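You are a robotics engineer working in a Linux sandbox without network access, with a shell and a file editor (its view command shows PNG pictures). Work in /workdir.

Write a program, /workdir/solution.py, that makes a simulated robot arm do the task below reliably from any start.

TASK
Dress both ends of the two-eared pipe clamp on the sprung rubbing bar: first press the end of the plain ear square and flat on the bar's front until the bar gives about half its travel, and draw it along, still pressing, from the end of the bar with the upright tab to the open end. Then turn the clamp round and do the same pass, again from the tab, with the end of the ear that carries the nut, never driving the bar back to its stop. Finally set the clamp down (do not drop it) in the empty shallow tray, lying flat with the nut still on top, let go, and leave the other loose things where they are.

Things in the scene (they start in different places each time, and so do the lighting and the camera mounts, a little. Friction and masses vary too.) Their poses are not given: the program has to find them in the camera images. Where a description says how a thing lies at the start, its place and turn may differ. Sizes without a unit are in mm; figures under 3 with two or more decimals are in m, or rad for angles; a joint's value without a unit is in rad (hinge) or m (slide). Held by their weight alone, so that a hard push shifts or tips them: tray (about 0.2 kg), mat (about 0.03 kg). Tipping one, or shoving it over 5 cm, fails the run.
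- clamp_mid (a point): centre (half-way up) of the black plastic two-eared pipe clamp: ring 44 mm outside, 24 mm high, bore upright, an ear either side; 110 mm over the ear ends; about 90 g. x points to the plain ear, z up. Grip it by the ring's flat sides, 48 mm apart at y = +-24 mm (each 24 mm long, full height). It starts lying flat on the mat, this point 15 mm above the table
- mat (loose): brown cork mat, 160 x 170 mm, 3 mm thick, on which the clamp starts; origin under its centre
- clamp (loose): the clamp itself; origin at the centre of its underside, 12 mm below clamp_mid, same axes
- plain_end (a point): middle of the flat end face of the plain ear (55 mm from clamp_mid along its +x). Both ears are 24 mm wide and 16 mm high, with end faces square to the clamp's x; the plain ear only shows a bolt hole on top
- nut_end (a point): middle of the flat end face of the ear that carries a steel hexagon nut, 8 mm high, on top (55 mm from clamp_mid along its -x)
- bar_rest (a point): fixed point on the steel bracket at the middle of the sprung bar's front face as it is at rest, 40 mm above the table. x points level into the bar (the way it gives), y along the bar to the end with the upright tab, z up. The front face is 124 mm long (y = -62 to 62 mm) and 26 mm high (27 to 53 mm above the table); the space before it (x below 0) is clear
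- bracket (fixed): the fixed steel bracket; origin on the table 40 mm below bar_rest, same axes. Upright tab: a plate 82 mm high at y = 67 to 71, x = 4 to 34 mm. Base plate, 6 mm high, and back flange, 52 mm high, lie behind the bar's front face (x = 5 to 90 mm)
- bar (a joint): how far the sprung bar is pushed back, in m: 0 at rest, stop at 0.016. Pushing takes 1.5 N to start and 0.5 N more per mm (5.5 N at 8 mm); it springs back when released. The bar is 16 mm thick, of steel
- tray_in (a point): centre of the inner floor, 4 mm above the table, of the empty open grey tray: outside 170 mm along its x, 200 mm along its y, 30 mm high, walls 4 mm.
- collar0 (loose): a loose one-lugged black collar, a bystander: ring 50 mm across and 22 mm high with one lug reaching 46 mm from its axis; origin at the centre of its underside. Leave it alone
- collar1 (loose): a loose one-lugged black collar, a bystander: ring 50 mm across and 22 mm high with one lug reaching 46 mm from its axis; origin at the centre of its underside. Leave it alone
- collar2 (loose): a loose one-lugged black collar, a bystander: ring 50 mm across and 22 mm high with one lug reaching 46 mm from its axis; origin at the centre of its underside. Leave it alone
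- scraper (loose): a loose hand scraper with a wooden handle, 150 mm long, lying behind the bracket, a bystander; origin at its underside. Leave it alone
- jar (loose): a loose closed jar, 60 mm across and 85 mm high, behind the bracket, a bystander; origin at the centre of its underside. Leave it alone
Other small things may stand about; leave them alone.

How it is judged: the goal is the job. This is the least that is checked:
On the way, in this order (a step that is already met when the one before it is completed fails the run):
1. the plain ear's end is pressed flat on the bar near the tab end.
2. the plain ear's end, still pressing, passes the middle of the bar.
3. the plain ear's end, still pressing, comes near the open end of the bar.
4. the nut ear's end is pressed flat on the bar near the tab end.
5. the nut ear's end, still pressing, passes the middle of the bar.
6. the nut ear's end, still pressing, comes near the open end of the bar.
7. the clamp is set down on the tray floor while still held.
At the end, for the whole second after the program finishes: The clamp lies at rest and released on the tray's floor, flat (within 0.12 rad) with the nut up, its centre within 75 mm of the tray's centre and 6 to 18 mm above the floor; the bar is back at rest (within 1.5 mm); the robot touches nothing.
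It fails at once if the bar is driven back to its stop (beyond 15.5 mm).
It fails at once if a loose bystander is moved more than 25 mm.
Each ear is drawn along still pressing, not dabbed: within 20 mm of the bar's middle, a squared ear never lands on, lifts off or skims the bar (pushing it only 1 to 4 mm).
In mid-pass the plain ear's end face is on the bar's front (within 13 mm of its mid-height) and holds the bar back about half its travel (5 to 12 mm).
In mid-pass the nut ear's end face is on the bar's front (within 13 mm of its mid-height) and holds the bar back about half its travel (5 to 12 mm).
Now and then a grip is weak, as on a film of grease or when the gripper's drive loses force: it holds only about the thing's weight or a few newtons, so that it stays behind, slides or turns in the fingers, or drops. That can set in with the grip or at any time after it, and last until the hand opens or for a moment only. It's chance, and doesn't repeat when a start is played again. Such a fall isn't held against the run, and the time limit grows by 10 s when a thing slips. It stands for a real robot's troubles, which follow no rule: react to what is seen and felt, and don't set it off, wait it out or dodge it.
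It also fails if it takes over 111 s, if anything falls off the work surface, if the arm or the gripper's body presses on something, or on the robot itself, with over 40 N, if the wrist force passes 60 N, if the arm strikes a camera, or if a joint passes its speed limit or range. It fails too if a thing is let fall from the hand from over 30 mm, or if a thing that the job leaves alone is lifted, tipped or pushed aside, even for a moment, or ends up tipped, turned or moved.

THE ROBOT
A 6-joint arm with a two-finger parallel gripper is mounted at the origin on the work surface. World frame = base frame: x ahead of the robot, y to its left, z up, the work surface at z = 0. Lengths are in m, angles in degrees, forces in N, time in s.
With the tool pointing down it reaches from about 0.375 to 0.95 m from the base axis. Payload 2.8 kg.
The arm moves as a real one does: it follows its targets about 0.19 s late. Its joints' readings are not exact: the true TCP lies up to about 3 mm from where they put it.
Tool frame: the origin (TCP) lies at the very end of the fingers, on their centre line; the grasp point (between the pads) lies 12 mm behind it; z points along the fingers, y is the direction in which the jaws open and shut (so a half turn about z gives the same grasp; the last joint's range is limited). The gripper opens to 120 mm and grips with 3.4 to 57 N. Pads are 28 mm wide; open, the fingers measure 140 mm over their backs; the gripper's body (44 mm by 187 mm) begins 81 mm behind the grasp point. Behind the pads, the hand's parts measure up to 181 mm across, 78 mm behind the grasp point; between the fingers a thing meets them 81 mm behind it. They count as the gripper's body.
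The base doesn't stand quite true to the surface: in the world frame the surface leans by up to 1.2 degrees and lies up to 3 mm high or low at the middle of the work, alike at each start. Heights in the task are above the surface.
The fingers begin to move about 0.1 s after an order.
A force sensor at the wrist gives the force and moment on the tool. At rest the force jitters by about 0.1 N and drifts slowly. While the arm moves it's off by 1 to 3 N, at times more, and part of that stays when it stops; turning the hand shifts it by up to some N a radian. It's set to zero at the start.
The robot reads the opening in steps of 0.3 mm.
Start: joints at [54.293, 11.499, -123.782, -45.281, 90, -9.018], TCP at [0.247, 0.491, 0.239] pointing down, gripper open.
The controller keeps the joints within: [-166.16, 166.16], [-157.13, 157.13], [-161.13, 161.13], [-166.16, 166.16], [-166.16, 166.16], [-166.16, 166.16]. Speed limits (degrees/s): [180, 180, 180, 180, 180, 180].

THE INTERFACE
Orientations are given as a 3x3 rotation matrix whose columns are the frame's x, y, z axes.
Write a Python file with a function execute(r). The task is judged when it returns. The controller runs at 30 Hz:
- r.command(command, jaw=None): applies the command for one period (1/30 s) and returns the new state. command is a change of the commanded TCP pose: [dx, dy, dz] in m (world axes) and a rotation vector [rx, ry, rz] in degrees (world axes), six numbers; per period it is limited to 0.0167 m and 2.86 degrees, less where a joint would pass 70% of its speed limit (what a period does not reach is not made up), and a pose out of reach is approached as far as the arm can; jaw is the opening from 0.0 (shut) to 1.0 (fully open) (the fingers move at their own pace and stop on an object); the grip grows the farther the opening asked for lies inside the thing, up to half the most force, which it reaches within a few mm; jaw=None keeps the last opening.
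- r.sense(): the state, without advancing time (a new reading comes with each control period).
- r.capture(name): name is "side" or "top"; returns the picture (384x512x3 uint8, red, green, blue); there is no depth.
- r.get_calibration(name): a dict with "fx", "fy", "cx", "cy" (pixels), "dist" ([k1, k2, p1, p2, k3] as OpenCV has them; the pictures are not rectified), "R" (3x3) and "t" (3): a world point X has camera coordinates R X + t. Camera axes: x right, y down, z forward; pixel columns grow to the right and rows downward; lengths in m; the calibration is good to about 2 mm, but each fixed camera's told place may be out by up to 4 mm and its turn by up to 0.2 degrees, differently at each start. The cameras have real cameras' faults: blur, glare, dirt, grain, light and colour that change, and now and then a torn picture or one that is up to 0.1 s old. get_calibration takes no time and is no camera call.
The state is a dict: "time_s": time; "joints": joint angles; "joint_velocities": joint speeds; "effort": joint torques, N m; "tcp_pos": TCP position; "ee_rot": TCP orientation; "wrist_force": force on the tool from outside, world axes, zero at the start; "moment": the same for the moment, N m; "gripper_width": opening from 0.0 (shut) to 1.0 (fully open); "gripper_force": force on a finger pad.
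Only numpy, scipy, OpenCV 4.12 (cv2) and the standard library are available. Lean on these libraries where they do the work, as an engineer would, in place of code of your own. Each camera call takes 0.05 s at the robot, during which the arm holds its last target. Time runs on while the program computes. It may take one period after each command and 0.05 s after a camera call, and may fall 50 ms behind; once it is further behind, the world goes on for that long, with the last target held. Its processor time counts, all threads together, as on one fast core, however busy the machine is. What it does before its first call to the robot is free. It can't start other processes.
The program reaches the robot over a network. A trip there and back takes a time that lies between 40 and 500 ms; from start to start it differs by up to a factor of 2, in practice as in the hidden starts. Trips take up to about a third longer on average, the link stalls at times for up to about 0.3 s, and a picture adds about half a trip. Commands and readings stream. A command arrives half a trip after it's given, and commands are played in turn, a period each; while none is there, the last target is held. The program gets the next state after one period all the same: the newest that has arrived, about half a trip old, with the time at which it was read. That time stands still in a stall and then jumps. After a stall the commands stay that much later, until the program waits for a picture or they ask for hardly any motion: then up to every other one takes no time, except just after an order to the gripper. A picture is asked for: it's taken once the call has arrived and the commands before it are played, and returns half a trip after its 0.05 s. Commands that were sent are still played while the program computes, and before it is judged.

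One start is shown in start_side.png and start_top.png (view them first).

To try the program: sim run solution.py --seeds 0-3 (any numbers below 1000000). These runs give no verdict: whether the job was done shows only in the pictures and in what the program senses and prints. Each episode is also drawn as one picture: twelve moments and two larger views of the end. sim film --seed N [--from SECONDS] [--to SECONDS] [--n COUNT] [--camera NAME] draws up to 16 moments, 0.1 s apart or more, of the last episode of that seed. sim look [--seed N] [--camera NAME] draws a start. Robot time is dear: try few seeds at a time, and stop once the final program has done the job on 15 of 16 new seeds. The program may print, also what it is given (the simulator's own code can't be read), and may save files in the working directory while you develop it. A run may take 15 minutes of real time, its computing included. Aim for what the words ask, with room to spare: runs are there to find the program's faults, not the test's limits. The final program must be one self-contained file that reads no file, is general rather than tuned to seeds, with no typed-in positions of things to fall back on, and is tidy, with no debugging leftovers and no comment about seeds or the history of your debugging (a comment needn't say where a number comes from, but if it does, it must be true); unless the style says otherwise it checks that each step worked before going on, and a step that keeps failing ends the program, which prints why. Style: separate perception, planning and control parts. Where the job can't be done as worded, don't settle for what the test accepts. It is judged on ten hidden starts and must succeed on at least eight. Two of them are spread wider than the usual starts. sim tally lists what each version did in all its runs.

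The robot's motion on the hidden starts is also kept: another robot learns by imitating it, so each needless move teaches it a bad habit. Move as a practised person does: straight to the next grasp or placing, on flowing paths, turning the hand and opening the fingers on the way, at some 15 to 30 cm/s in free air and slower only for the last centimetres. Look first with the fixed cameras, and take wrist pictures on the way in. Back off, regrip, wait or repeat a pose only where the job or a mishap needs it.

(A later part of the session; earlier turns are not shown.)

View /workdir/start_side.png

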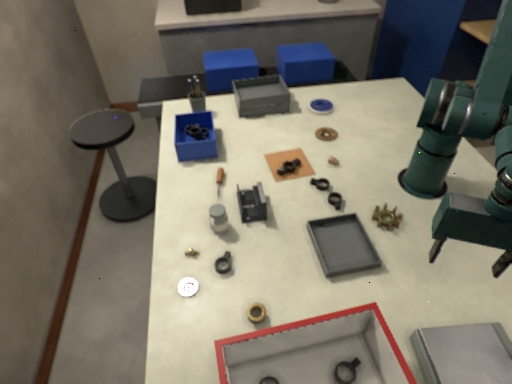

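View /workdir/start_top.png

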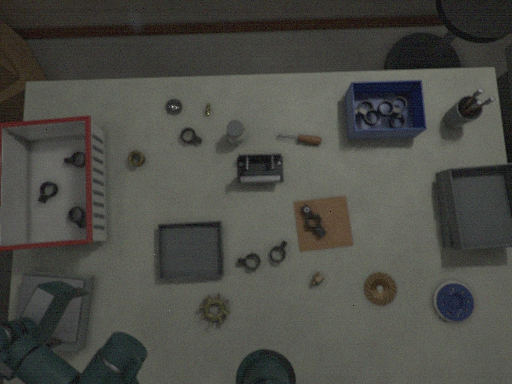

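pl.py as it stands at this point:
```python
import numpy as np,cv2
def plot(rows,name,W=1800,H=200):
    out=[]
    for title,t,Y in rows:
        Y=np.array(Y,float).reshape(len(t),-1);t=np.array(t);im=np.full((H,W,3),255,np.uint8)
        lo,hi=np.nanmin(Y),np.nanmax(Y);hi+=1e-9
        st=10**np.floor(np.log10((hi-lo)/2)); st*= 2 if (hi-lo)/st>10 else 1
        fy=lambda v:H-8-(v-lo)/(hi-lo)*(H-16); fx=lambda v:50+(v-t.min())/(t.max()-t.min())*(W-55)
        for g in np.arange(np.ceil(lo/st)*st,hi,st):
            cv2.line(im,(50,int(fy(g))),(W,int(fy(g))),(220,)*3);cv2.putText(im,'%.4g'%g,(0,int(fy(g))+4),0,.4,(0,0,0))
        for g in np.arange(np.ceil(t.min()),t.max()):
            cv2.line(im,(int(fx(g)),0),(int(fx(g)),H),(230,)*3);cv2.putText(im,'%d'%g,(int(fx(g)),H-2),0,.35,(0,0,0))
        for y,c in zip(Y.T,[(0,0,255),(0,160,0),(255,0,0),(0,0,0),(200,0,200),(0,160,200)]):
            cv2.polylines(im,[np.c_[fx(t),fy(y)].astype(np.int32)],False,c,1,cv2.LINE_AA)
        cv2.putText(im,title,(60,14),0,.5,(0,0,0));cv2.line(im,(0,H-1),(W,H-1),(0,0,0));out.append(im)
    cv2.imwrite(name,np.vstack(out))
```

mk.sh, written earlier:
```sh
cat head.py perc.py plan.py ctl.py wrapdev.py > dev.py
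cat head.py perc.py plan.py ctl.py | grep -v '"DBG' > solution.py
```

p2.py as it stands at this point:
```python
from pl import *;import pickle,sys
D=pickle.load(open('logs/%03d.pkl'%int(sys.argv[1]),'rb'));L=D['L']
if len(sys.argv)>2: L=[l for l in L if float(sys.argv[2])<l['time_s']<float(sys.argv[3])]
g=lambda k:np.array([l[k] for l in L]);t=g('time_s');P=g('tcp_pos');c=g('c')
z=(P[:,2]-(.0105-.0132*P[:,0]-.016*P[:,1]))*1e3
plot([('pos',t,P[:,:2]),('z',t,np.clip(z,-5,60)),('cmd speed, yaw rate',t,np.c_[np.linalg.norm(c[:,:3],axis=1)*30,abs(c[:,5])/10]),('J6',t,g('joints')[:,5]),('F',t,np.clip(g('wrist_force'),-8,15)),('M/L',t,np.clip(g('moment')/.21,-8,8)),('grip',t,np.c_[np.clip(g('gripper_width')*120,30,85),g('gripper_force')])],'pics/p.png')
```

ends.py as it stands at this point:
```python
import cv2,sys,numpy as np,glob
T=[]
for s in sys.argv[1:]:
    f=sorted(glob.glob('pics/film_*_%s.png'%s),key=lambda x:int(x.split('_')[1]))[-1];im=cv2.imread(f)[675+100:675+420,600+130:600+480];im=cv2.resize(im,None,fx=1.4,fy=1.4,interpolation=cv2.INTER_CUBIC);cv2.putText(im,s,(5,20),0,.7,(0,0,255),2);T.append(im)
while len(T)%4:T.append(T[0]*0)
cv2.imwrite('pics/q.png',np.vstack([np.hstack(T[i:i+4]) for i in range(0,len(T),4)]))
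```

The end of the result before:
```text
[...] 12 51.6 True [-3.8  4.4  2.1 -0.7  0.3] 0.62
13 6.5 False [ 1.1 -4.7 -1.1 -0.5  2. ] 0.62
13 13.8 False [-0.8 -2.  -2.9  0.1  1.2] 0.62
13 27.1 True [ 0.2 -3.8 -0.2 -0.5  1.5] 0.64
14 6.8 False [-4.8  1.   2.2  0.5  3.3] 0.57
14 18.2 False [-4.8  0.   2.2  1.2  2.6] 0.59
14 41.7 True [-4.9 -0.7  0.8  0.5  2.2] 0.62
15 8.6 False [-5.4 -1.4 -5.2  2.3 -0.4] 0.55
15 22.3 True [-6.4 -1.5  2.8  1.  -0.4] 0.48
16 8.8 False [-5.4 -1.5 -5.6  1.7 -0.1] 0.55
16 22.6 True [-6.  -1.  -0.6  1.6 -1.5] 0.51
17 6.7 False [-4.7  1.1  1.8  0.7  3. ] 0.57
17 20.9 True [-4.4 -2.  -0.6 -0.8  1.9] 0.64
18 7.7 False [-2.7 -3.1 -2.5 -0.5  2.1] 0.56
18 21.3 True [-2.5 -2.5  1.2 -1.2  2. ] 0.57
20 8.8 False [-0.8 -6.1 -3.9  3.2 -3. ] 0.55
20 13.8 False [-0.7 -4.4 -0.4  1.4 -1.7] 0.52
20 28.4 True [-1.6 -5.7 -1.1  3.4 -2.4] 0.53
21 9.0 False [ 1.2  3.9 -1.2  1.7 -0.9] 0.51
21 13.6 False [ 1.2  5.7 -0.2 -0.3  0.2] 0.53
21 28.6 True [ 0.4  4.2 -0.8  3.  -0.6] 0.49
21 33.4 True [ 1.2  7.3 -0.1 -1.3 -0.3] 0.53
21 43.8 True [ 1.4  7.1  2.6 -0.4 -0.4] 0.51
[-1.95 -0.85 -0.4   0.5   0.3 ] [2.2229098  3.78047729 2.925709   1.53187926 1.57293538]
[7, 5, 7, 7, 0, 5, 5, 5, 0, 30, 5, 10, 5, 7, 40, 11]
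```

```bash
cd /workdir; grep -c DBG solution.py; awk 'length>120{print NR": "$0}' solution.py; sim run solution.py --seeds 207-209 | grep -v "drawn\|printed:"
```

```text
0
seed 207: ran (45.78 s, 0.87 s of it while the program computed)
  peaks (forces smoothed over 0.04 s; joint_speed as a share of its limit): {'wrist_N': 14.54, 'joint_speed': 0.51}
    dressing the plain ear: the ear did not hold the bar back all the way (at 13.3 s)
    Pass made with the bar held back 8.1 to 9.0 mm.
    dressing the nut ear: the clamp did not come down flat (at 27.7 s)
    Pass made with the bar held back 8.1 to 9.0 mm.
    Both ears dressed; the clamp lies in the tray.
seed 208: ran (32.68 s, 0.33 s of it while the program computed)
  peaks (forces smoothed over 0.04 s; joint_speed as a share of its limit): {'wrist_N': 6.63, 'joint_speed': 0.49}
    Pass made with the bar held back 8.9 to 9.8 mm.
    Pass made with the bar held back 8.5 to 9.6 mm.
    Both ears dressed; the clamp lies in the tray.
seed 209: ran (31.52 s, 0.54 s of it while the program computed)
  peaks (forces smoothed over 0.04 s; joint_speed as a share of its limit): {'wrist_N': 7.23, 'joint_speed': 0.46}
    Pass made with the bar held back 7.8 to 9.5 mm.
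    Pass made with the bar held back 7.8 to 9.6 mm.
    Both ears dressed; the clamp lies in the tray.
3 run
```

```bash
cd /workdir; python3 - <<'E'
import pickle,numpy as np
from pl import *
exec(open('head.py').read())
rows=[]
for k,a,b in((21,18.5,22.4),(21,33.6,36.8),(20,18.5,22.4)):
    L=pickle.load(open('logs/%03d.pkl'%k,'rb'))['L']
    K=[l for l in L if a<l['time_s']<b];g=lambda k:np.array([l[k] for l in K]);t=g('time_s');P=(g('tcp_pos')-SURFACE_ORIGIN)@SURFACE_TILT*1e3;C=(g('cp')-SURFACE_ORIGIN)@SURFACE_TILT*1e3
    rows+=[('z %d at %s'%(k,P[-15].round()),t,np.clip(np.c_[P[:,2],C[:,2]],-3,20)),('Fz',t,g('wrist_force')[:,2])]
plot(rows,'pics/q.png')
E
sim film --seed 207 --from 11 --to 30 --n 16
```

View /workdir/pics/q.png

```text
picture: /workdir/pics/part_3_207.png
```

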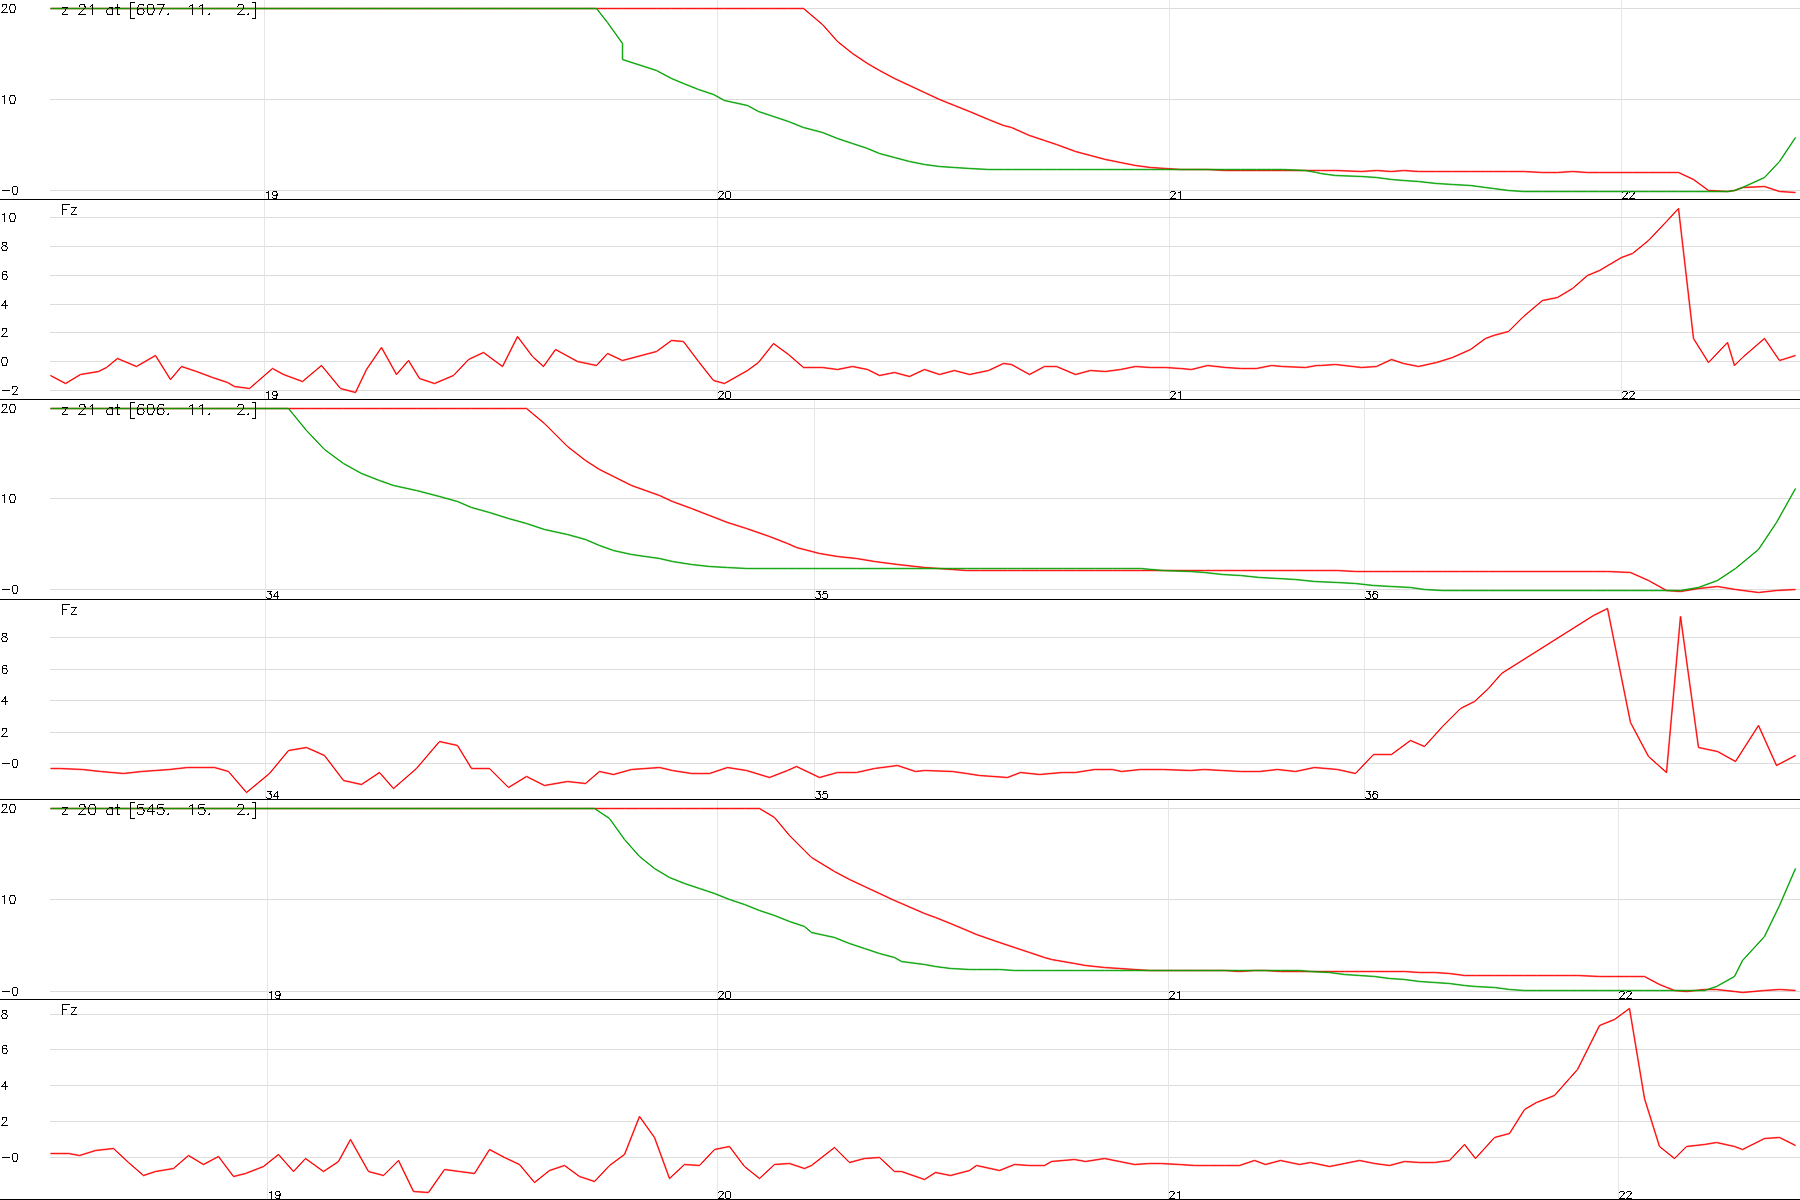

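```bash
cd /workdir && cat ctl.py && cat plan.py | head -250; sim tally | tail -20
```

```text
# ----------------------------------------------------------------------------------
# Control
# ----------------------------------------------------------------------------------

START_TARGET = np.array([0.247, 0.4914, 0.2387])  # the controller's target at the start
POINTING_DOWN = np.diag([1.0, -1.0, -1.0])
JAW_SPAN = 120 * MM
JAW_WIDE, JAW_NARROW = 80 * MM, 64 * MM
FIRM_GRIP = 15.0  # N on a pad
LEVER = 0.21  # from the force sensor down to the end faces

BAR_PRELOAD, BAR_RATE = 1.5, 500.0  # N, N/m
HALF_TRAVEL = 8.0 * MM
PRESS_DEPTH = HALF_TRAVEL + 1 * MM  # as commanded, for the arm yields a little
SLIDE_LIMIT = 3.0 * MM  # of the clamp in the fingers during a pass
MAX_TRIES = 5
PLAIN_EAR, NUT_EAR = 0.0, np.pi  # directions in the clamp


class Slip(Exception):
    """The clamp is not, or no longer, properly in the fingers."""


class Arm:
    """Streams hand poses to the robot and reads its senses, in the table frame."""

    def __init__(self, robot):
        self.robot = robot
        self.state = robot.sense()
        yaw = (self.state["joints"][0] - self.state["joints"][5]) * DEG
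        self.target = np.array([*((START_TARGET - SURFACE_ORIGIN) @ SURFACE_TILT), yaw])
        self.rotation = turn(yaw) @ POINTING_DOWN
        self.held_width = None  # the opening that is watched for while something is held
        self.faltered = False  # whether the pads' force has dipped since the grip was last checked

    def step(self, pose=None, opening=None):
        pose = self.target if pose is None else np.array(pose, float)
        rotation = SURFACE_TILT @ turn(pose[3]) @ POINTING_DOWN
        change = np.r_[SURFACE_TILT @ (pose[:3] - self.target[:3]),
                       Rotation.from_matrix(rotation @ self.rotation.T).as_rotvec(degrees=True)]
        self.state = self.robot.command(change, None if opening is None else opening / JAW_SPAN)
        self.target, self.rotation = pose, rotation
        if self.held_width is not None:
            self.faltered = self.faltered or not self.grips_firmly
            if abs(self.width - self.held_width) > 4 * MM:
                self.held_width = None
                raise Slip("the clamp has slipped from the pads")

    def follow(self, path):
        for pose in path:
            self.step(pose)

    def wait(self, condition, seconds):
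        """Hold still until the condition is met, for at most so long by the robot's clock."""
        deadline = self.state["time_s"] + seconds
        while not condition() and self.state["time_s"] < deadline:
            self.step()
        return condition()

    def close(self):
        """Shut the fingers until they grip, or should have."""
        self.step(opening=0.0)
        self.wait(lambda: self.width < CLAMP_WIDTH + 4 * MM or self.grips_firmly, 1.2)
        self.wait(lambda: self.grips_firmly, 0.2)

    def open(self, opening):
        self.held_width = None
        self.step(opening=opening)
        if not self.wait(lambda: self.width > CLAMP_WIDTH + 6 * MM, 2.0):
            raise Failure("the fingers do not open")

    def lower(self, path, firm):
        """Follow a path that ends in a slow descent; stop if the hand then meets a force of
        `firm`.  Returns what the upward force read in free air on the way down."""
        heights = path[:, 2] - path[-1, 2]
        descent = np.flatnonzero(heights > min(heights.max(), 40 * MM) - 0.5 * MM)[-1]
        self.follow(path[:descent])
        free, previous = [self.lift], self.lift
        for pose in path[descent:]:
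            self.step(pose)
            if min(previous, self.lift) > np.median(free) + firm:
                break
            if self.position[2] > path[-1, 2] + 8 * MM:
                free.append(self.lift)
            previous = self.lift
        return np.median(free)

    @property
    def position(self):
        return (self.state["tcp_pos"] - SURFACE_ORIGIN) @ SURFACE_TILT

    @property
    def width(self):
        return self.state["gripper_width"] * JAW_SPAN

    @property
    def on_flats(self):
        return abs(self.width - CLAMP_WIDTH) < 2 * MM

    @property
    def grips_firmly(self):
        return self.state["gripper_force"] > FIRM_GRIP

    @property
    def lift(self):
        """The upward force on the hand."""
        return self.state["wrist_force"][2]


class BarPass:
    """One pass of an ear along the bar, from the stand-off pose at the tab end.

    It works in the bracket's frame.  The push on the bar is read from the wrist moment, which
    is far steadier than the wrist force, and the spring's law turns it into the bar's give.
    The hand's x less the give is where the ear would just touch the bar; that place shifts
    only if the clamp slides in the fingers.
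    """

    def __init__(self, arm, bracket, seat):
        self.arm, self.bracket = arm, bracket
        self.expected = -HALF_LENGTH - seat.slide - seat.off_x
        self.start, self.finish = PASS_FROM - seat.off_y, PASS_TO - seat.off_y
        self.x, self.y, self.z = to_local(bracket, arm.target[:3])
        self.height = self.z + np.clip(seat.drop, 0.0, 4 * MM)
        self.axis = SURFACE_TILT @ turn(bracket.yaw)[:, 1]
        self.zero = arm.state["moment"] @ self.axis
        self.first_touch = self.touch = None
        self.pushed_back = 0.0  # how far the clamp will have slid once the hand is at its target

    def go(self):
        """Command the present target; returns the hand's sensed place and the bar's give."""
        self.arm.step((*to_table(self.bracket, (self.x, self.y, self.z)), self.arm.target[3]))
        place = to_local(self.bracket, self.arm.position)
        push = (self.arm.state["moment"] @ self.axis - self.zero) / LEVER
        give = (push - BAR_PRELOAD) / BAR_RATE
        if self.touch is not None:
            self.touch += 0.2 * (place[0] - give - self.touch)
        elif push > 0.6 * BAR_PRELOAD:
            self.first_touch = self.touch = place[0] - max(give, 0.0)
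        self.pushed_back = max(self.x - max(give, 0.0) - (self.first_touch or self.expected), 0.0)
        self.log.append((self.arm.state["time_s"], *place, give, self.touch or 0))  # "DBG
        return place, give

    @property
    def slid(self):
        return abs(self.touch - self.first_touch) > SLIDE_LIMIT

    @property
    def pressed_x(self):
        return min(self.touch, self.first_touch + SLIDE_LIMIT) + PRESS_DEPTH

    def press(self):
        """Close in on the bar, never commanding more than a safe lead beyond what has been felt."""
        self.log = []  # "DBG
        speed = 0.0
        for _ in range(round(5.0 / PERIOD)):
            place, give = self.go()
            if self.touch is None:
                if place[0] > self.expected + 13 * MM:
                    raise Slip("the ear finds no firm contact with the bar")
                goal = max(place[0] + 8 * MM, self.expected - 2 * MM)
            elif self.slid:
                raise Slip("the clamp gave way on the bar")
            elif give > HALF_TRAVEL - 2 * MM:
                return
            else:
                goal = self.pressed_x
            speed = min(speed + 0.2 * PERIOD, 0.045, 7 * (goal - self.x))
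            self.x += speed * PERIOD
            self.y += 0.25 * (self.start - self.y)
            self.z += 0.25 * (self.height - self.z)
        raise Slip("the bar does not give as it should")

    def draw(self):
        """Draw the ear to the open end, holding the depth and the height.

        The arm's joints stick when they reverse, as they do if the pass runs towards the base;
        the hand then sags by some millimetres, so it is raised beforehand.
        """
        radii = [np.hypot(*to_table(self.bracket, (self.x, y, 0.0))[:2]) for y in (self.start, self.finish)]
        sag = np.clip(0.5 * (radii[0] - radii[1]), 0.0, 4 * MM)
        strokes = [Stroke((0, self.finish - self.y, 0, 0), speed=0.065), Stroke((0, 0, sag, 0), duration=0.7)]
        path = sample(np.array([self.x, self.y, self.height, 0.0]), strokes)
        deeper, higher, slid, gives = 0.0, 0.0, False, []
        for _, y, z, _ in [*path, *[path[-1]] * round(1.5 / PERIOD)]:
            self.x += 0.2 * (self.pressed_x + deeper - self.x)
            self.y, self.z = y, z + higher
            place, give = self.go()
            slid = slid or self.slid or self.arm.faltered or not 4.5 * MM < give < 12 * MM
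            # Once the ear is bound for the bar's middle it must not be lifted off there.
            if (slid and self.y > self.start - 18 * MM) or place[1] < self.finish + 7 * MM:
                break
            if place[1] < self.start - 5 * MM:
                gives.append(give)
                deeper = np.clip(deeper + 2.0 * PERIOD * (HALF_TRAVEL - give), 0.0, 1.5 * MM)
                higher = np.clip(higher + 1.5 * PERIOD * (self.height - place[2]), -4 * MM, 5 * MM)
        L = np.array(self.log) * [1, 1e3, 1e3, 1e3, 1e3, 1e3]; D = L[(L[:, 2] < self.start * 1e3 - 5) & (L[:, 5] != 0)]; print("DBG pass t %.1f touch %.1f exp %.1f start %.1f" % (L[-1, 0], self.first_touch * 1e3 + 55, self.expected * 1e3 + 55, self.start * 1e3), len(D) and "give %.1f..%.1f dz %.1f..%.1f slide %.1f..%.1f yend %.1f" % (D[:, 4].min(), D[:, 4].max(), D[:, 3].min() - self.height * 1e3, D[:, 3].max() - self.height * 1e3, D[:, 5].min() - self.first_touch * 1e3, D[:, 5].max() - self.first_touch * 1e3, D[-1, 2]))
        if slid or place[1] > self.finish + 10 * MM:
            raise Slip("the ear did not hold the bar back all the way")
        print(f"Pass made with the bar held back {min(gives) / MM:.1f} to {max(gives) / MM:.1f} mm.")


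class Job:
    """The task's steps, each checked, with recovery from slips."""

    def __init__(self, robot):
        self.arm, self.eyes = Arm(robot), Eyes(robot)
        self.scene = self.eyes.survey()
        self.lying = self.scene.clamp  # the clamp's pose, unless it is held or lost
        self.in_hand = None  # the clamp's yaw less the hand's while it is held
        self.askew = False  # whether the clamp may have come to rest leaning on something
        self.off_centre = 0.0  # the held clamp's centre from the hand's, along the clamp's x
        print("DBG scene", np.round([self.scene.bracket, self.scene.tray, self.scene.clamp], 3).tolist())

    def path_to(self, goal, height, **options):
        return transfer(self.arm.target, np.array(goal), height, self.scene.bracket, **options)

    def grip(self, grasp, height, in_place=False):
        arm, clamp, self.lying = self.arm, self.lying, None
        if crowded(self.scene, grasp):
            opening, landing = JAW_NARROW, (35 * MM, 0.015)
        else:
            opening, landing = JAW_WIDE, (12 * MM, 0.04)
        arm.step(opening=opening)
        arm.lower(self.path_to(grasp, height, landing=landing, in_place=in_place), firm=8.0)
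        for _ in range(3):
            arm.close()
            print("DBG grip %.1f width %.1f force %.1f lag %.1f" % (arm.state["time_s"], arm.width * 1e3, arm.state["gripper_force"], np.linalg.norm(arm.position - arm.target[:3]) * 1e3))
            on_flats = arm.on_flats
            if on_flats and arm.grips_firmly:
                arm.held_width, arm.faltered = CLAMP_WIDTH, False
                self.in_hand, self.off_centre = wrap(clamp.yaw - grasp[3]), 0.0
                return
            arm.open(opening)
            if not on_flats:
                break
        raise Slip("the fingers get no firm hold on the flats")

    def pick_up(self, ear):
        if self.in_hand is not None:
            return
        hand = self.arm.target
        grasp = choose_grasp(self.scene, self.lying, hand[3], ear)
        if distance(grasp, hand) < 25 * MM and abs(grasp[3] - hand[3]) < 5 * DEG:
            self.grip(grasp, max(hand[2], grasp[2]), in_place=True)
        else:
            self.grip(grasp, 70 * MM)
        if self.askew:
            raise Slip("the clamp was picked up askew")

    def set_down(self, pose):
        """Lower the clamp until the floor is felt, and let go.  Returns whether it was felt
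        at the height at which the clamp lies flat."""
        arm = self.arm
        path = self.path_to(pose - (0, 0, 0.7 * MM, 0), CARRY_HEIGHT, landing=(12 * MM, 0.018))
        unloaded = arm.lower(path, firm=12.0)

        def landed():
            return arm.lift > unloaded + 2.5

        arm.wait(landed, 0.6)
        while not landed() and arm.target[2] > pose[2] - 5 * MM:
            arm.step(arm.target - (0, 0, 0.15 * MM, 0))
        flat = landed() and arm.on_flats and arm.position[2] < pose[2] + 5 * MM
        print("DBG down %.1f dz %.1f force %.1f" % (arm.state["time_s"], (arm.position[2] - pose[2]) * 1e3, arm.lift - unloaded))
        if arm.on_flats and not self.askew:
            yaw = pose[3] + self.in_hand
            self.lying = Pose(*to_table((*pose[:3], yaw), (self.off_centre, 0, -GRIP_HEIGHT)), yaw)
        self.in_hand = None
        arm.open(JAW_NARROW)
        return flat

    def regrip(self):
        """Turn the clamp round in the hand, where the wrist's range does not allow the turn."""
        place = choose_rest(self.scene, self.arm.target)
        release, grasp = choose_regrip(self.scene, place, self.arm.target[3])
        if not self.set_down(np.array([*place, release])):
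            raise Slip("the clamp did not come down flat")
        self.grip(np.array([*self.lying[:2], place[2], grasp]), place[2] + 34 * MM, in_place=True)

    def check_seat(self, ear):
        """See that the clamp is still level and well between the pads."""
        arm = self.arm
        arm.follow([arm.target] * 4)  # for the arm to catch up with its target
        seat = self.eyes.seat(Pose(*arm.target[:3], self.scene.bracket.yaw), ear == NUT_EAR)
        arm.step()
        if not arm.grips_firmly or (seat is None and arm.faltered):
            raise Slip("the grip is weak")
        if seat is None:
            return Seat(0.0, 0.0, 0.0, 0.0, 0.0)
        self.off_centre = seat.slide * np.cos(ear)
        if abs(seat.slide) > 12 * MM or abs(seat.drop) > 6 * MM or abs(seat.tilt) > (3 if arm.faltered else 5) * DEG:
            raise Slip("the clamp has shifted in the fingers")
        arm.faltered = False
        return seat

    def dress(self, ear):
        arm, scene = self.arm, self.scene
        self.pick_up(ear)
        if not pass_yaws(scene, self.in_hand + ear):
            self.regrip()
        yaw = min(pass_yaws(scene, self.in_hand + ear), key=lambda y: abs(y - arm.target[3]))
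        arm.follow(self.path_to((*before_bar(scene, PASS_FROM), yaw), CARRY_HEIGHT))
        bar_pass = BarPass(arm, scene.bracket, self.check_seat(ear))
        try:
            bar_pass.press()
            bar_pass.draw()
        except Slip:
            self.off_centre -= bar_pass.pushed_back * np.cos(ear)
            raise

    def put_away(self):
        arm, scene = self.arm, self.scene
        self.pick_up(None)
        if not self.set_down(choose_tray_pose(scene, arm.target)):
            raise Slip("the clamp did not come down flat")
        arm.follow(sample(arm.target, [Stroke((0, 0, 70 * MM, 0), speed=0.2)]))
        arm.wait(lambda: arm.position[2] > arm.target[2] - 5 * MM, 1.0)

    def look_for_clamp(self, near):
        aside = out_of_view(near, self.arm.target)
        self.arm.follow(self.path_to(aside, aside[2]))
        pose = self.eyes.seek_clamp(near)
        self.lying = pose._replace(z=floor_height(self.scene, pose))
        self.askew = leans(self.scene, pose)

    def recover(self, look):
        """Set the clamp down if it still hangs in the fingers.  See where it lies if that is
        not known, or if `look` asks for it."""
        arm, near = self.arm, self.arm.position
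        while self.in_hand is not None:
            arm.held_width = None
            arm.wait(lambda: arm.width < 10 * MM or arm.state["gripper_force"] > 1, 0.5)
            if arm.width < 10 * MM:
                self.in_hand = None
            else:
                arm.held_width = arm.width
                with suppress(Slip):  # it may yet fall on the way
                    self.set_down(choose_refuge(self.scene, arm.target))
                near = arm.position
        if look or self.lying is None:
            self.look_for_clamp(near)

    def attempt(self, name, step):
        for failures in range(1, MAX_TRIES + 1):
            try:
                return step()
            except Slip as slip:
                print(f"{name}: {slip} (at {self.arm.state['time_s']:.1f} s)")
                self.recover(look=failures > 1)
        raise Failure(f"{name} keeps failing")

    def run(self):
        self.attempt("dressing the plain ear", lambda: self.dress(PLAIN_EAR))
        self.attempt("dressing the nut ear", lambda: self.dress(NUT_EAR))
        self.attempt("laying the clamp in the tray", self.put_away)
        print("Both ears dressed; the clamp lies in the tray.")


def execute(r):
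    cv2.setNumThreads(1)
    try:
        Job(r).run()
    except Failure as failure:
        print("Stopped:", failure)
# ----------------------------------------------------------------------------------
# Planning.  A hand pose is (x, y, z, yaw) of the fingertips, pointing straight down.
# ----------------------------------------------------------------------------------

PERIOD = 1 / 30
SPEED = 0.29
TURN_RATE = 82 * DEG
RAMP = 0.4  # s to reach full speed

SHOULDER_OFFSET = 0.086  # the hand's sideways offset from the plane of the first joint
WRIST_LIMIT = 163 * DEG
WRIST_RATE = 115 * DEG  # per s; the controller cuts short what is much faster
INNER_REACH = 0.39

HALF_LENGTH = 55 * MM  # from the clamp's centre to either end face
CLAMP_WIDTH = 48 * MM
END_HEIGHT = 12 * MM - GRIP_HEIGHT  # of the end faces' middles above the fingertips
CARRY_HEIGHT = 48 * MM  # of the fingertips: the clamp clears the tray's walls
STAND_OFF = 22 * MM  # between end face and bar before and after a pass
PASS_FROM, PASS_TO = 45 * MM, -49 * MM  # along the bar


class Stroke:
    """One smooth displacement.  A movement is a sum of strokes that overlap in time."""

    def __init__(self, shift, start=0.0, speed=SPEED, duration=0.0, bow=(0.0, 0.0)):
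        self.shift, self.start, self.bow = np.array(shift, float), start, np.array([*bow, 0.0, 0.0])
        length = np.hypot(np.linalg.norm(self.shift[:3]), 2.3 * np.linalg.norm(bow))
        cruise = max(length / speed, abs(self.shift[3]) / TURN_RATE, duration - RAMP, 1e-3)
        self.ramp = min(RAMP, np.sqrt(RAMP * cruise))
        self.cruise = max(cruise, self.ramp)
        self.duration = self.cruise + self.ramp
        self.end = start + self.duration

    def at(self, times):
        def ramped(t):  # distance covered by a speed that rises smoothly to 1
            u = np.clip(t / self.ramp, 0, 1)
            return self.ramp * (u ** 3 - u ** 4 / 2) + np.maximum(t - self.ramp, 0)

        t = times - self.start
        done = ((ramped(t) - ramped(t - self.cruise)) / self.cruise)[:, None]
        return done * self.shift + 4 * done * (1 - done) * self.bow


def sample(start, strokes, pace=1.0):
    """The hand's pose in each control period."""
    tick = PERIOD * pace
    times = np.arange(1, max(stroke.end for stroke in strokes) / tick + 1) * tick
    return start + sum(stroke.at(times) for stroke in strokes)


def bracket_distance(bracket, points):
    local = to_local(bracket, points[..., :3])
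    return np.hypot(np.maximum(np.abs(local[..., 0] - 45 * MM) - 45 * MM, 0),
                    np.maximum(np.abs(local[..., 1]) - 74 * MM, 0))


def detour(start, goal, bracket):
    """The least sideways bow that keeps a crossing clear of the bracket and the robot's base."""
    chord = goal[:3] - start[:3]
    across = np.array([-chord[1], chord[0], 0.0]) / (np.hypot(*chord[:2]) + 1e-9)
    u = np.linspace(0, 1, 41)[:, None]
    best = (np.inf, None)
    for bow in sorted(np.arange(-0.2, 0.201, 0.01), key=abs):
        path = start[:3] + u * chord + 4 * u * (1 - u) * bow * across
        gap, radius = bracket_distance(bracket, path), np.hypot(path[:, 0], path[:, 1])
        intrusion = (min(80 * MM, gap[0], gap[-1]) - gap.min() - 2 * MM,
                     min(INNER_REACH, radius[0], radius[-1]) - radius.min() - 1 * MM)
        cost = np.maximum(intrusion, 0).sum()
        if cost < best[0]:
            best = (cost, bow * across[:2])
    return best[1]


def transfer(start, goal, height, bracket, landing=(12 * MM, 0.04), in_place=False):
    """Off the bar if need be, up to `height`, across and round, and down to the goal, as one
    flowing movement.  `landing` is the length and the speed of the descent's slow last part."""
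    strokes, clear = [], 0.0
    too_near = HALF_LENGTH + STAND_OFF - bracket_distance(bracket, start)
    origin = start.copy()
    if too_near > 5 * MM and not in_place:
        strokes.append(Stroke((*turn(bracket.yaw) @ (-too_near, 0, 0), 0), speed=0.15))
        origin, clear = start + strokes[0].shift, 0.6 * strokes[0].duration

    rise = Stroke((0, 0, height - start[2], 0), clear, speed=0.2)
    leave = clear + (0.65 if rise.shift[2] > 25 * MM else 0.3 if rise.shift[2] > 0 else 0.0) * rise.duration
    spin = Stroke((0, 0, 0, goal[3] - start[3]), 0.0 if in_place else leave)
    cross = Stroke((*(goal[:2] - origin[:2]), 0, 0), leave, bow=detour(origin, goal, bracket))
    # Whichever of turning and crossing is the quicker is spread over the other.
    spin = Stroke(spin.shift, spin.start, duration=cross.duration - 0.2)
    cross = Stroke(cross.shift, leave, bow=cross.bow[:2], duration=min(spin.end - leave - 0.2, 2 * cross.duration))
    if height < start[2]:
        rise = Stroke(rise.shift, 0.25 * cross.end, duration=0.75 * max(cross.end, spin.end) + 0.1)

    arrive = max(cross.end - 0.3, spin.end - 0.35, rise.end - 0.4, leave)
    drop = height - goal[2]
    slow = min(drop, landing[0])
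    sink = Stroke((0, 0, slow - drop, 0), arrive, speed=0.15)
    land = Stroke((0, 0, -slow, 0), max(arrive, sink.end - 0.35), speed=landing[1])
    strokes += [rise, spin, cross, sink, land]

    # Keep the last joint within its speed and its range all the way.
    rate = np.abs(np.diff(wrist_angle(sample(start, strokes).T), prepend=wrist_angle(start))).max() / PERIOD
    path = sample(start, strokes, pace=WRIST_RATE / max(rate, WRIST_RATE))
    wrist = wrist_angle(path.T)
    path[:, 3] += wrist - np.clip(wrist, -WRIST_LIMIT - 2 * DEG, WRIST_LIMIT + 2 * DEG)
    return path


def wrist_angle(pose):
    """The last joint's angle at a hand pose."""
    return np.arctan2(pose[1], pose[0]) - np.arcsin(SHOULDER_OFFSET / np.hypot(pose[0], pose[1])) - pose[3]


def reachable_yaws(yaw, period, *places):
    """Those of the yaws `yaw + k * period` that the wrist can take at all the places."""
    yaws = wrap(yaw) + period * np.arange(-2, 3)
    return [y for y in yaws if all(abs(wrist_angle((*place[:3], y))) < WRIST_LIMIT for place in places)]


def before_bar(scene, along):
    """Where the fingertips are when an end face stands off the bar.  The ear meets the
    bar's upper part if the clamp has to pass over the tray."""
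    swept = np.array([(x, y, 0.0) for x in np.linspace(-0.15, 0, 16) for y in np.linspace(-0.085, 0.085, 18)])
    over_tray = in_tray(scene.tray, to_table(scene.bracket, swept), 10 * MM).any()
    height = (47 if over_tray else 43) * MM
    return to_table(scene.bracket, (-HALF_LENGTH - STAND_OFF, along, height - END_HEIGHT))


def in_tray(tray, points, margin):
    return (np.abs(to_local(tray, points)[..., :2]) < np.array([85 * MM, 100 * MM]) + margin).all(axis=-1)


def pass_yaws(scene, ear):
    """The hand yaws that face an ear to the bar; `ear` is the ear's direction less the hand's yaw."""
    return reachable_yaws(scene.bracket.yaw - ear, 2 * np.pi,
                          before_bar(scene, PASS_FROM), before_bar(scene, PASS_TO))


def choose_grasp(scene, clamp, hand_yaw, ear):
    """The hand pose for gripping the lying clamp: with the least turning, and if possible
    such that the ear at angle `ear` in the clamp can go straight on to the bar."""
    def cost(yaw):
        onward = [yaw] if ear is None else pass_yaws(scene, clamp.yaw + ear - yaw)
        return abs(yaw - hand_yaw) + min([abs(y - yaw) for y in onward], default=4 * np.pi)

    return np.array([clamp.x, clamp.y, clamp.z + GRIP_HEIGHT, min(reachable_yaws(clamp.yaw, np.pi, clamp), key=cost)])


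def choose_rest(scene, hand):
    """Where the fingertips set the clamp down between grips: the bare place on the table, or
    its old one on the mat, that is least out of the hand's way to the tab end of the bar."""
    grid = np.array([(x, y, 0.0) for x in np.arange(-0.3, -0.095, 0.01) for y in np.arange(-0.25, 0.25, 0.01)])
    places = to_table(scene.bracket, grid)
    free = ((scene.room(places) > 72 * MM) & ~in_tray(scene.tray, places, 70 * MM)
            & (np.hypot(places[:, 0], places[:, 1]) > INNER_REACH))
    places = np.vstack([places[free], scene.clamp[:3]])
    way = ((places - hand[:3]) ** 2 + (places - before_bar(scene, PASS_FROM)) ** 2).sum(axis=1)
    return places[np.argmin(way)] + (0, 0, GRIP_HEIGHT)


def choose_regrip(scene, place, hand_yaw):
    """The yaws at which to let go and to grip again, half a turn apart, such that the hand
    turns about as far with the clamp before as after."""
    pairs = [(yaw, yaw + half) for yaw in np.arange(-270, 270, 5) * DEG for half in (-np.pi, np.pi)
             if max(abs(wrist_angle((*place, y))) for y in (yaw, yaw + half)) < WRIST_LIMIT]
    return min(pairs, key=lambda pair: (pair[0] - hand_yaw) ** 2 + (pair[1] - scene.bracket.yaw) ** 2)


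def choose_tray_pose(scene, hand):
    """Near the tray's centre, on the hand's side, with the hand's width along the tray's
    length so that it stays above the tray."""
    side = np.clip(to_local(scene.tray, hand[:3])[1], -15 * MM, 15 * MM)
    place = to_table(scene.tray, (0.0, side, TRAY_FLOOR + GRIP_HEIGHT))
    return np.array([*place, min(reachable_yaws(scene.tray.yaw, np.pi, place), key=lambda y: abs(y - hand[3]))])


def choose_refuge(scene, hand):
    """The nearest hand pose at which to set down a clamp that is badly held."""
    if in_tray(scene.tray, hand[:3], -15 * MM):
        return choose_tray_pose(scene, hand)
    place = choose_rest(scene, hand)
    return np.array([*place, min(reachable_yaws(hand[3], np.pi / 4, place), key=lambda y: abs(y - hand[3]))])


def crowded(scene, grasp):
    """Whether something stands close beside the opened fingers."""
    backs = to_table(grasp, box(-14, 14, -50, 50, 0, 0))
    return distance(grasp, scene.mat) > 70 * MM and scene.room(backs).min() < 10 * MM


def leans(scene, clamp):
    """Whether a fallen clamp lies across the outline of something that may prop it up."""
    spine = to_table(clamp, [(x * MM, 0, 0) for x in range(-50, 51, 10)])
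    exposed = (bracket_distance(scene.bracket, spine) > 25 * MM) & (distance(spine.T, scene.mat) > 0.125)
    return bool((exposed & (scene.room(spine) < 2 * MM)).any())


def floor_height(scene, place):
    """The height of what lies under a place; near the mat's edge, the mat's."""
    if in_tray(scene.tray, np.array(place[:3]), 0.0):
        return TRAY_FLOOR
    return MAT_HEIGHT if distance(place, scene.mat) < 0.11 else 0.0


def out_of_view(place, hand):
    """A hand pose at which the arm does not hide a place from the top camera."""
    bearing = np.arctan2(place[1], place[0])
    aside = -np.copysign(max(32 * DEG - abs(bearing), 14 * DEG), bearing)
    pose = np.array([0.55 * np.cos(aside), 0.55 * np.sin(aside), 0.14, hand[3]])
    pose[3] += wrist_angle(pose) - np.clip(wrist_angle(pose), -120 * DEG, 120 * DEG)
    return pose


versions 1-4: 19 runs
version 5, dev.py: 1 runs, on seeds 0; peak wrist force 18 N, highest fall 0 mm, largest shift of a thing to be left alone 0 mm
version 6, dev.py: 5 runs, on seeds 1-3,9,14; peak wrist force 28 N, highest fall 0 mm, largest shift of a thing to be left alone 0 mm
version 7, dev.py: 5 runs, on seeds 1,16-19; peak wrist force 14 N, highest fall 0 mm, largest shift of a thing to be left alone 0 mm
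version 8, inj1.py: 1 runs, on seeds 20; peak wrist force 23 N, highest fall 18 mm, largest shift of a thing to be left alone 5 mm
version 9, inj2.py: 1 runs, on seeds 21; peak wrist force 34 N, highest fall 29 mm, largest shift of a thing to be left alone 0 mm
version 10, inj1.py: 1 runs, on seeds 20; peak wrist force 7 N, highest fall 8 mm, largest shift of a thing to be left alone 1 mm
version 11, inj2.py: 1 runs, on seeds 22; peak wrist force 8 N, highest fall 24 mm, largest shift of a thing to be left alone 0 mm
version 12, solution.py: 8 runs, on seeds 100-107; peak wrist force 24 N, highest fall 0 mm, largest shift of a thing to be left alone 0 mm
version 13, dev.py: 1 runs, on seeds 105; peak wrist force 9 N, highest fall 0 mm, largest shift of a thing to be left alone 0 mm
version 14, dev.py: 6 runs, on seeds 17,22,105,207-209; peak wrist force 13 N, highest fall 0 mm, largest shift of a thing to be left alone 0 mm
version 15, solution.py: 16 runs, on seeds 200-215; peak wrist force 27 N, highest fall 0 mm, largest shift of a thing to be left alone 0 mm
version 16, solution.py as it stands: 3 runs, on seeds 207-209; peak wrist force 14 N, highest fall 0 mm, largest shift of a thing to be left alone 0 mm
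```

View /workdir/pics/part_3_207.png

```bash
cd /workdir && cp solution.py /tmp/s.py && sh mk.sh && cmp solution.py /tmp/s.py && sim run solution.py --seeds 300-307
```

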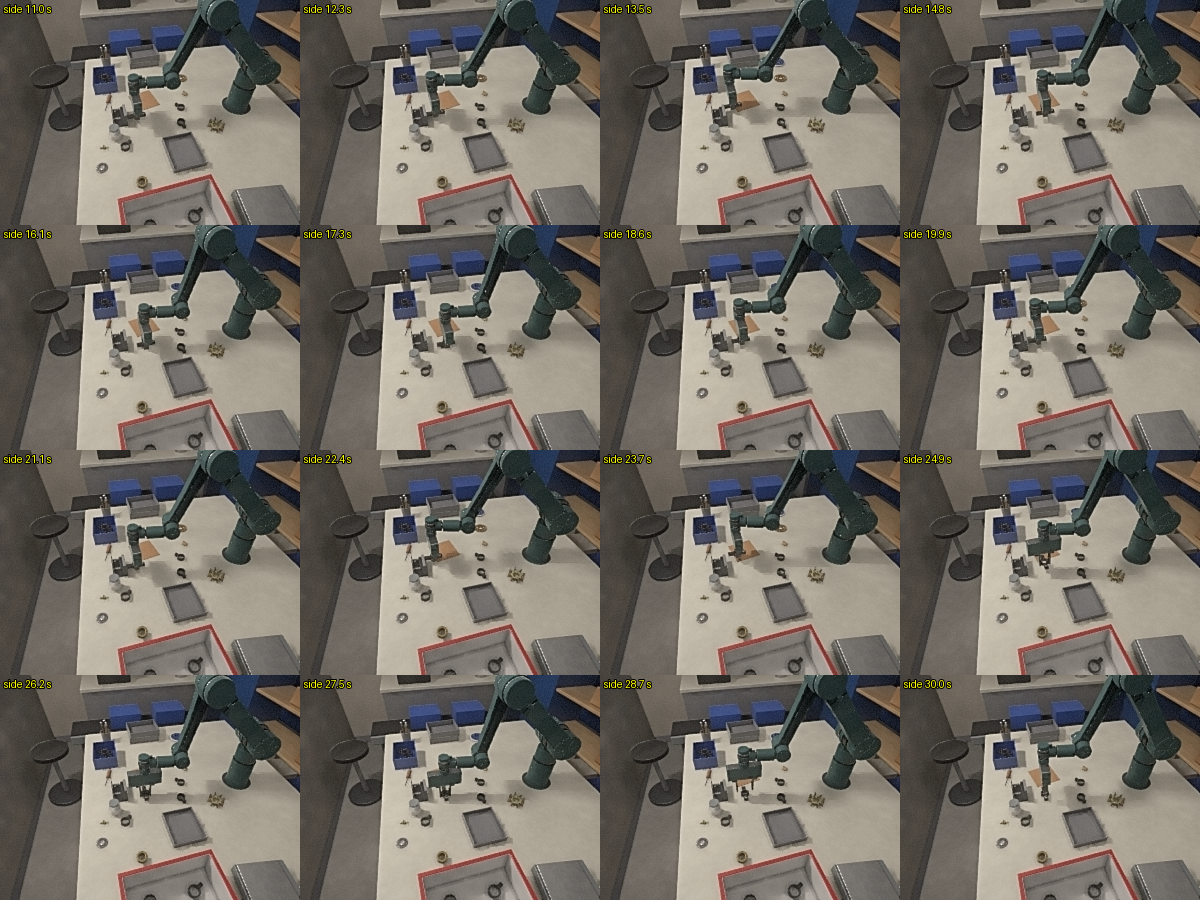

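```text
seed 300: ran (36.98 s, 0.43 s of it while the program computed)
  peaks (forces smoothed over 0.04 s; joint_speed as a share of its limit): {'wrist_N': 6.86, 'joint_speed': 0.5}
  printed:
    Pass made with the bar held back 8.5 to 10.1 mm.
    dressing the nut ear: the clamp has slipped from the pads (at 19.0 s)
    Pass made with the bar held back 8.2 to 10.1 mm.
    Both ears dressed; the clamp lies in the tray.
seed 301: ran (27.59 s, 0.55 s of it while the program computed)
  peaks (forces smoothed over 0.04 s; joint_speed as a share of its limit): {'wrist_N': 6.84, 'joint_speed': 0.53}
  printed:
    Pass made with the bar held back 8.5 to 9.5 mm.
    Pass made with the bar held back 8.5 to 9.4 mm.
    Both ears dressed; the clamp lies in the tray.
seed 302: ran (31.19 s, 0.71 s of it while the program computed)
  peaks (forces smoothed over 0.04 s; joint_speed as a share of its limit): {'wrist_N': 6.24, 'joint_speed': 0.61}
  printed:
    Pass made with the bar held back 8.3 to 8.7 mm.
    Pass made with the bar held back 8.3 to 8.8 mm.
    Both ears dressed; the clamp lies in the tray.
seed 303: ran (32.49 s, 0.46 s of it while the program computed)
  peaks (forces smoothed over 0.04 s; joint_speed as a share of its limit): {'wrist_N': 6.52, 'joint_speed': 0.5}
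  printed:
    Pass made with the bar held back 7.9 to 9.7 mm.
    Pass made with the bar held back 7.8 to 9.7 mm.
    Both ears dressed; the clamp lies in the tray.
seed 304: ran (36.16 s, 0.6 s of it while the program computed)
  peaks (forces smoothed over 0.04 s; joint_speed as a share of its limit): {'wrist_N': 6.91, 'joint_speed': 0.62}
  printed:
    Pass made with the bar held back 8.3 to 8.9 mm.
    Pass made with the bar held back 8.5 to 9.1 mm.
    Both ears dressed; the clamp lies in the tray.
seed 305: ran (40.38 s, 1.07 s of it while the program computed)
  peaks (forces smoothed over 0.04 s; joint_speed as a share of its limit): {'wrist_N': 7.83, 'joint_speed': 0.63}
  printed:
    Pass made with the bar held back 8.0 to 9.8 mm.
    Pass made with the bar held back 7.9 to 9.6 mm.
    Both ears dressed; the clamp lies in the tray.
seed 306: ran (40.96 s, 1.15 s of it while the program computed)
  peaks (forces smoothed over 0.04 s; joint_speed as a share of its limit): {'wrist_N': 8.25, 'joint_speed': 0.63}
  printed:
    dressing the plain ear: the clamp has slipped from the pads (at 6.1 s)
    Pass made with the bar held back 8.2 to 8.9 mm.
    Pass made with the bar held back 8.0 to 8.7 mm.
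    Both ears dressed; the clamp lies in the tray.
seed 307: ran (30.4 s, 0.28 s of it while the program computed)
  peaks (forces smoothed over 0.04 s; joint_speed as a share of its limit): {'wrist_N': 20.58, 'joint_speed': 0.49}
  printed:
    Pass made with the bar held back 7.9 to 8.4 mm.
    Pass made with the bar held back 8.3 to 9.0 mm.
    Both ears dressed; the clamp lies in the tray.
seed 300 drawn, picture: /workdir/pics/film_76_300.png
seed 301 drawn, picture: /workdir/pics/film_76_301.png
seed 302 drawn, picture: /workdir/pics/film_76_302.png
seed 303 drawn, picture: /workdir/pics/film_76_303.png
seed 304 drawn, picture: /workdir/pics/film_76_304.png
seed 305 drawn, picture: /workdir/pics/film_76_305.png
seed 306 drawn, picture: /workdir/pics/film_76_306.png
seed 307 drawn, picture: /workdir/pics/film_76_307.png
8 run
```

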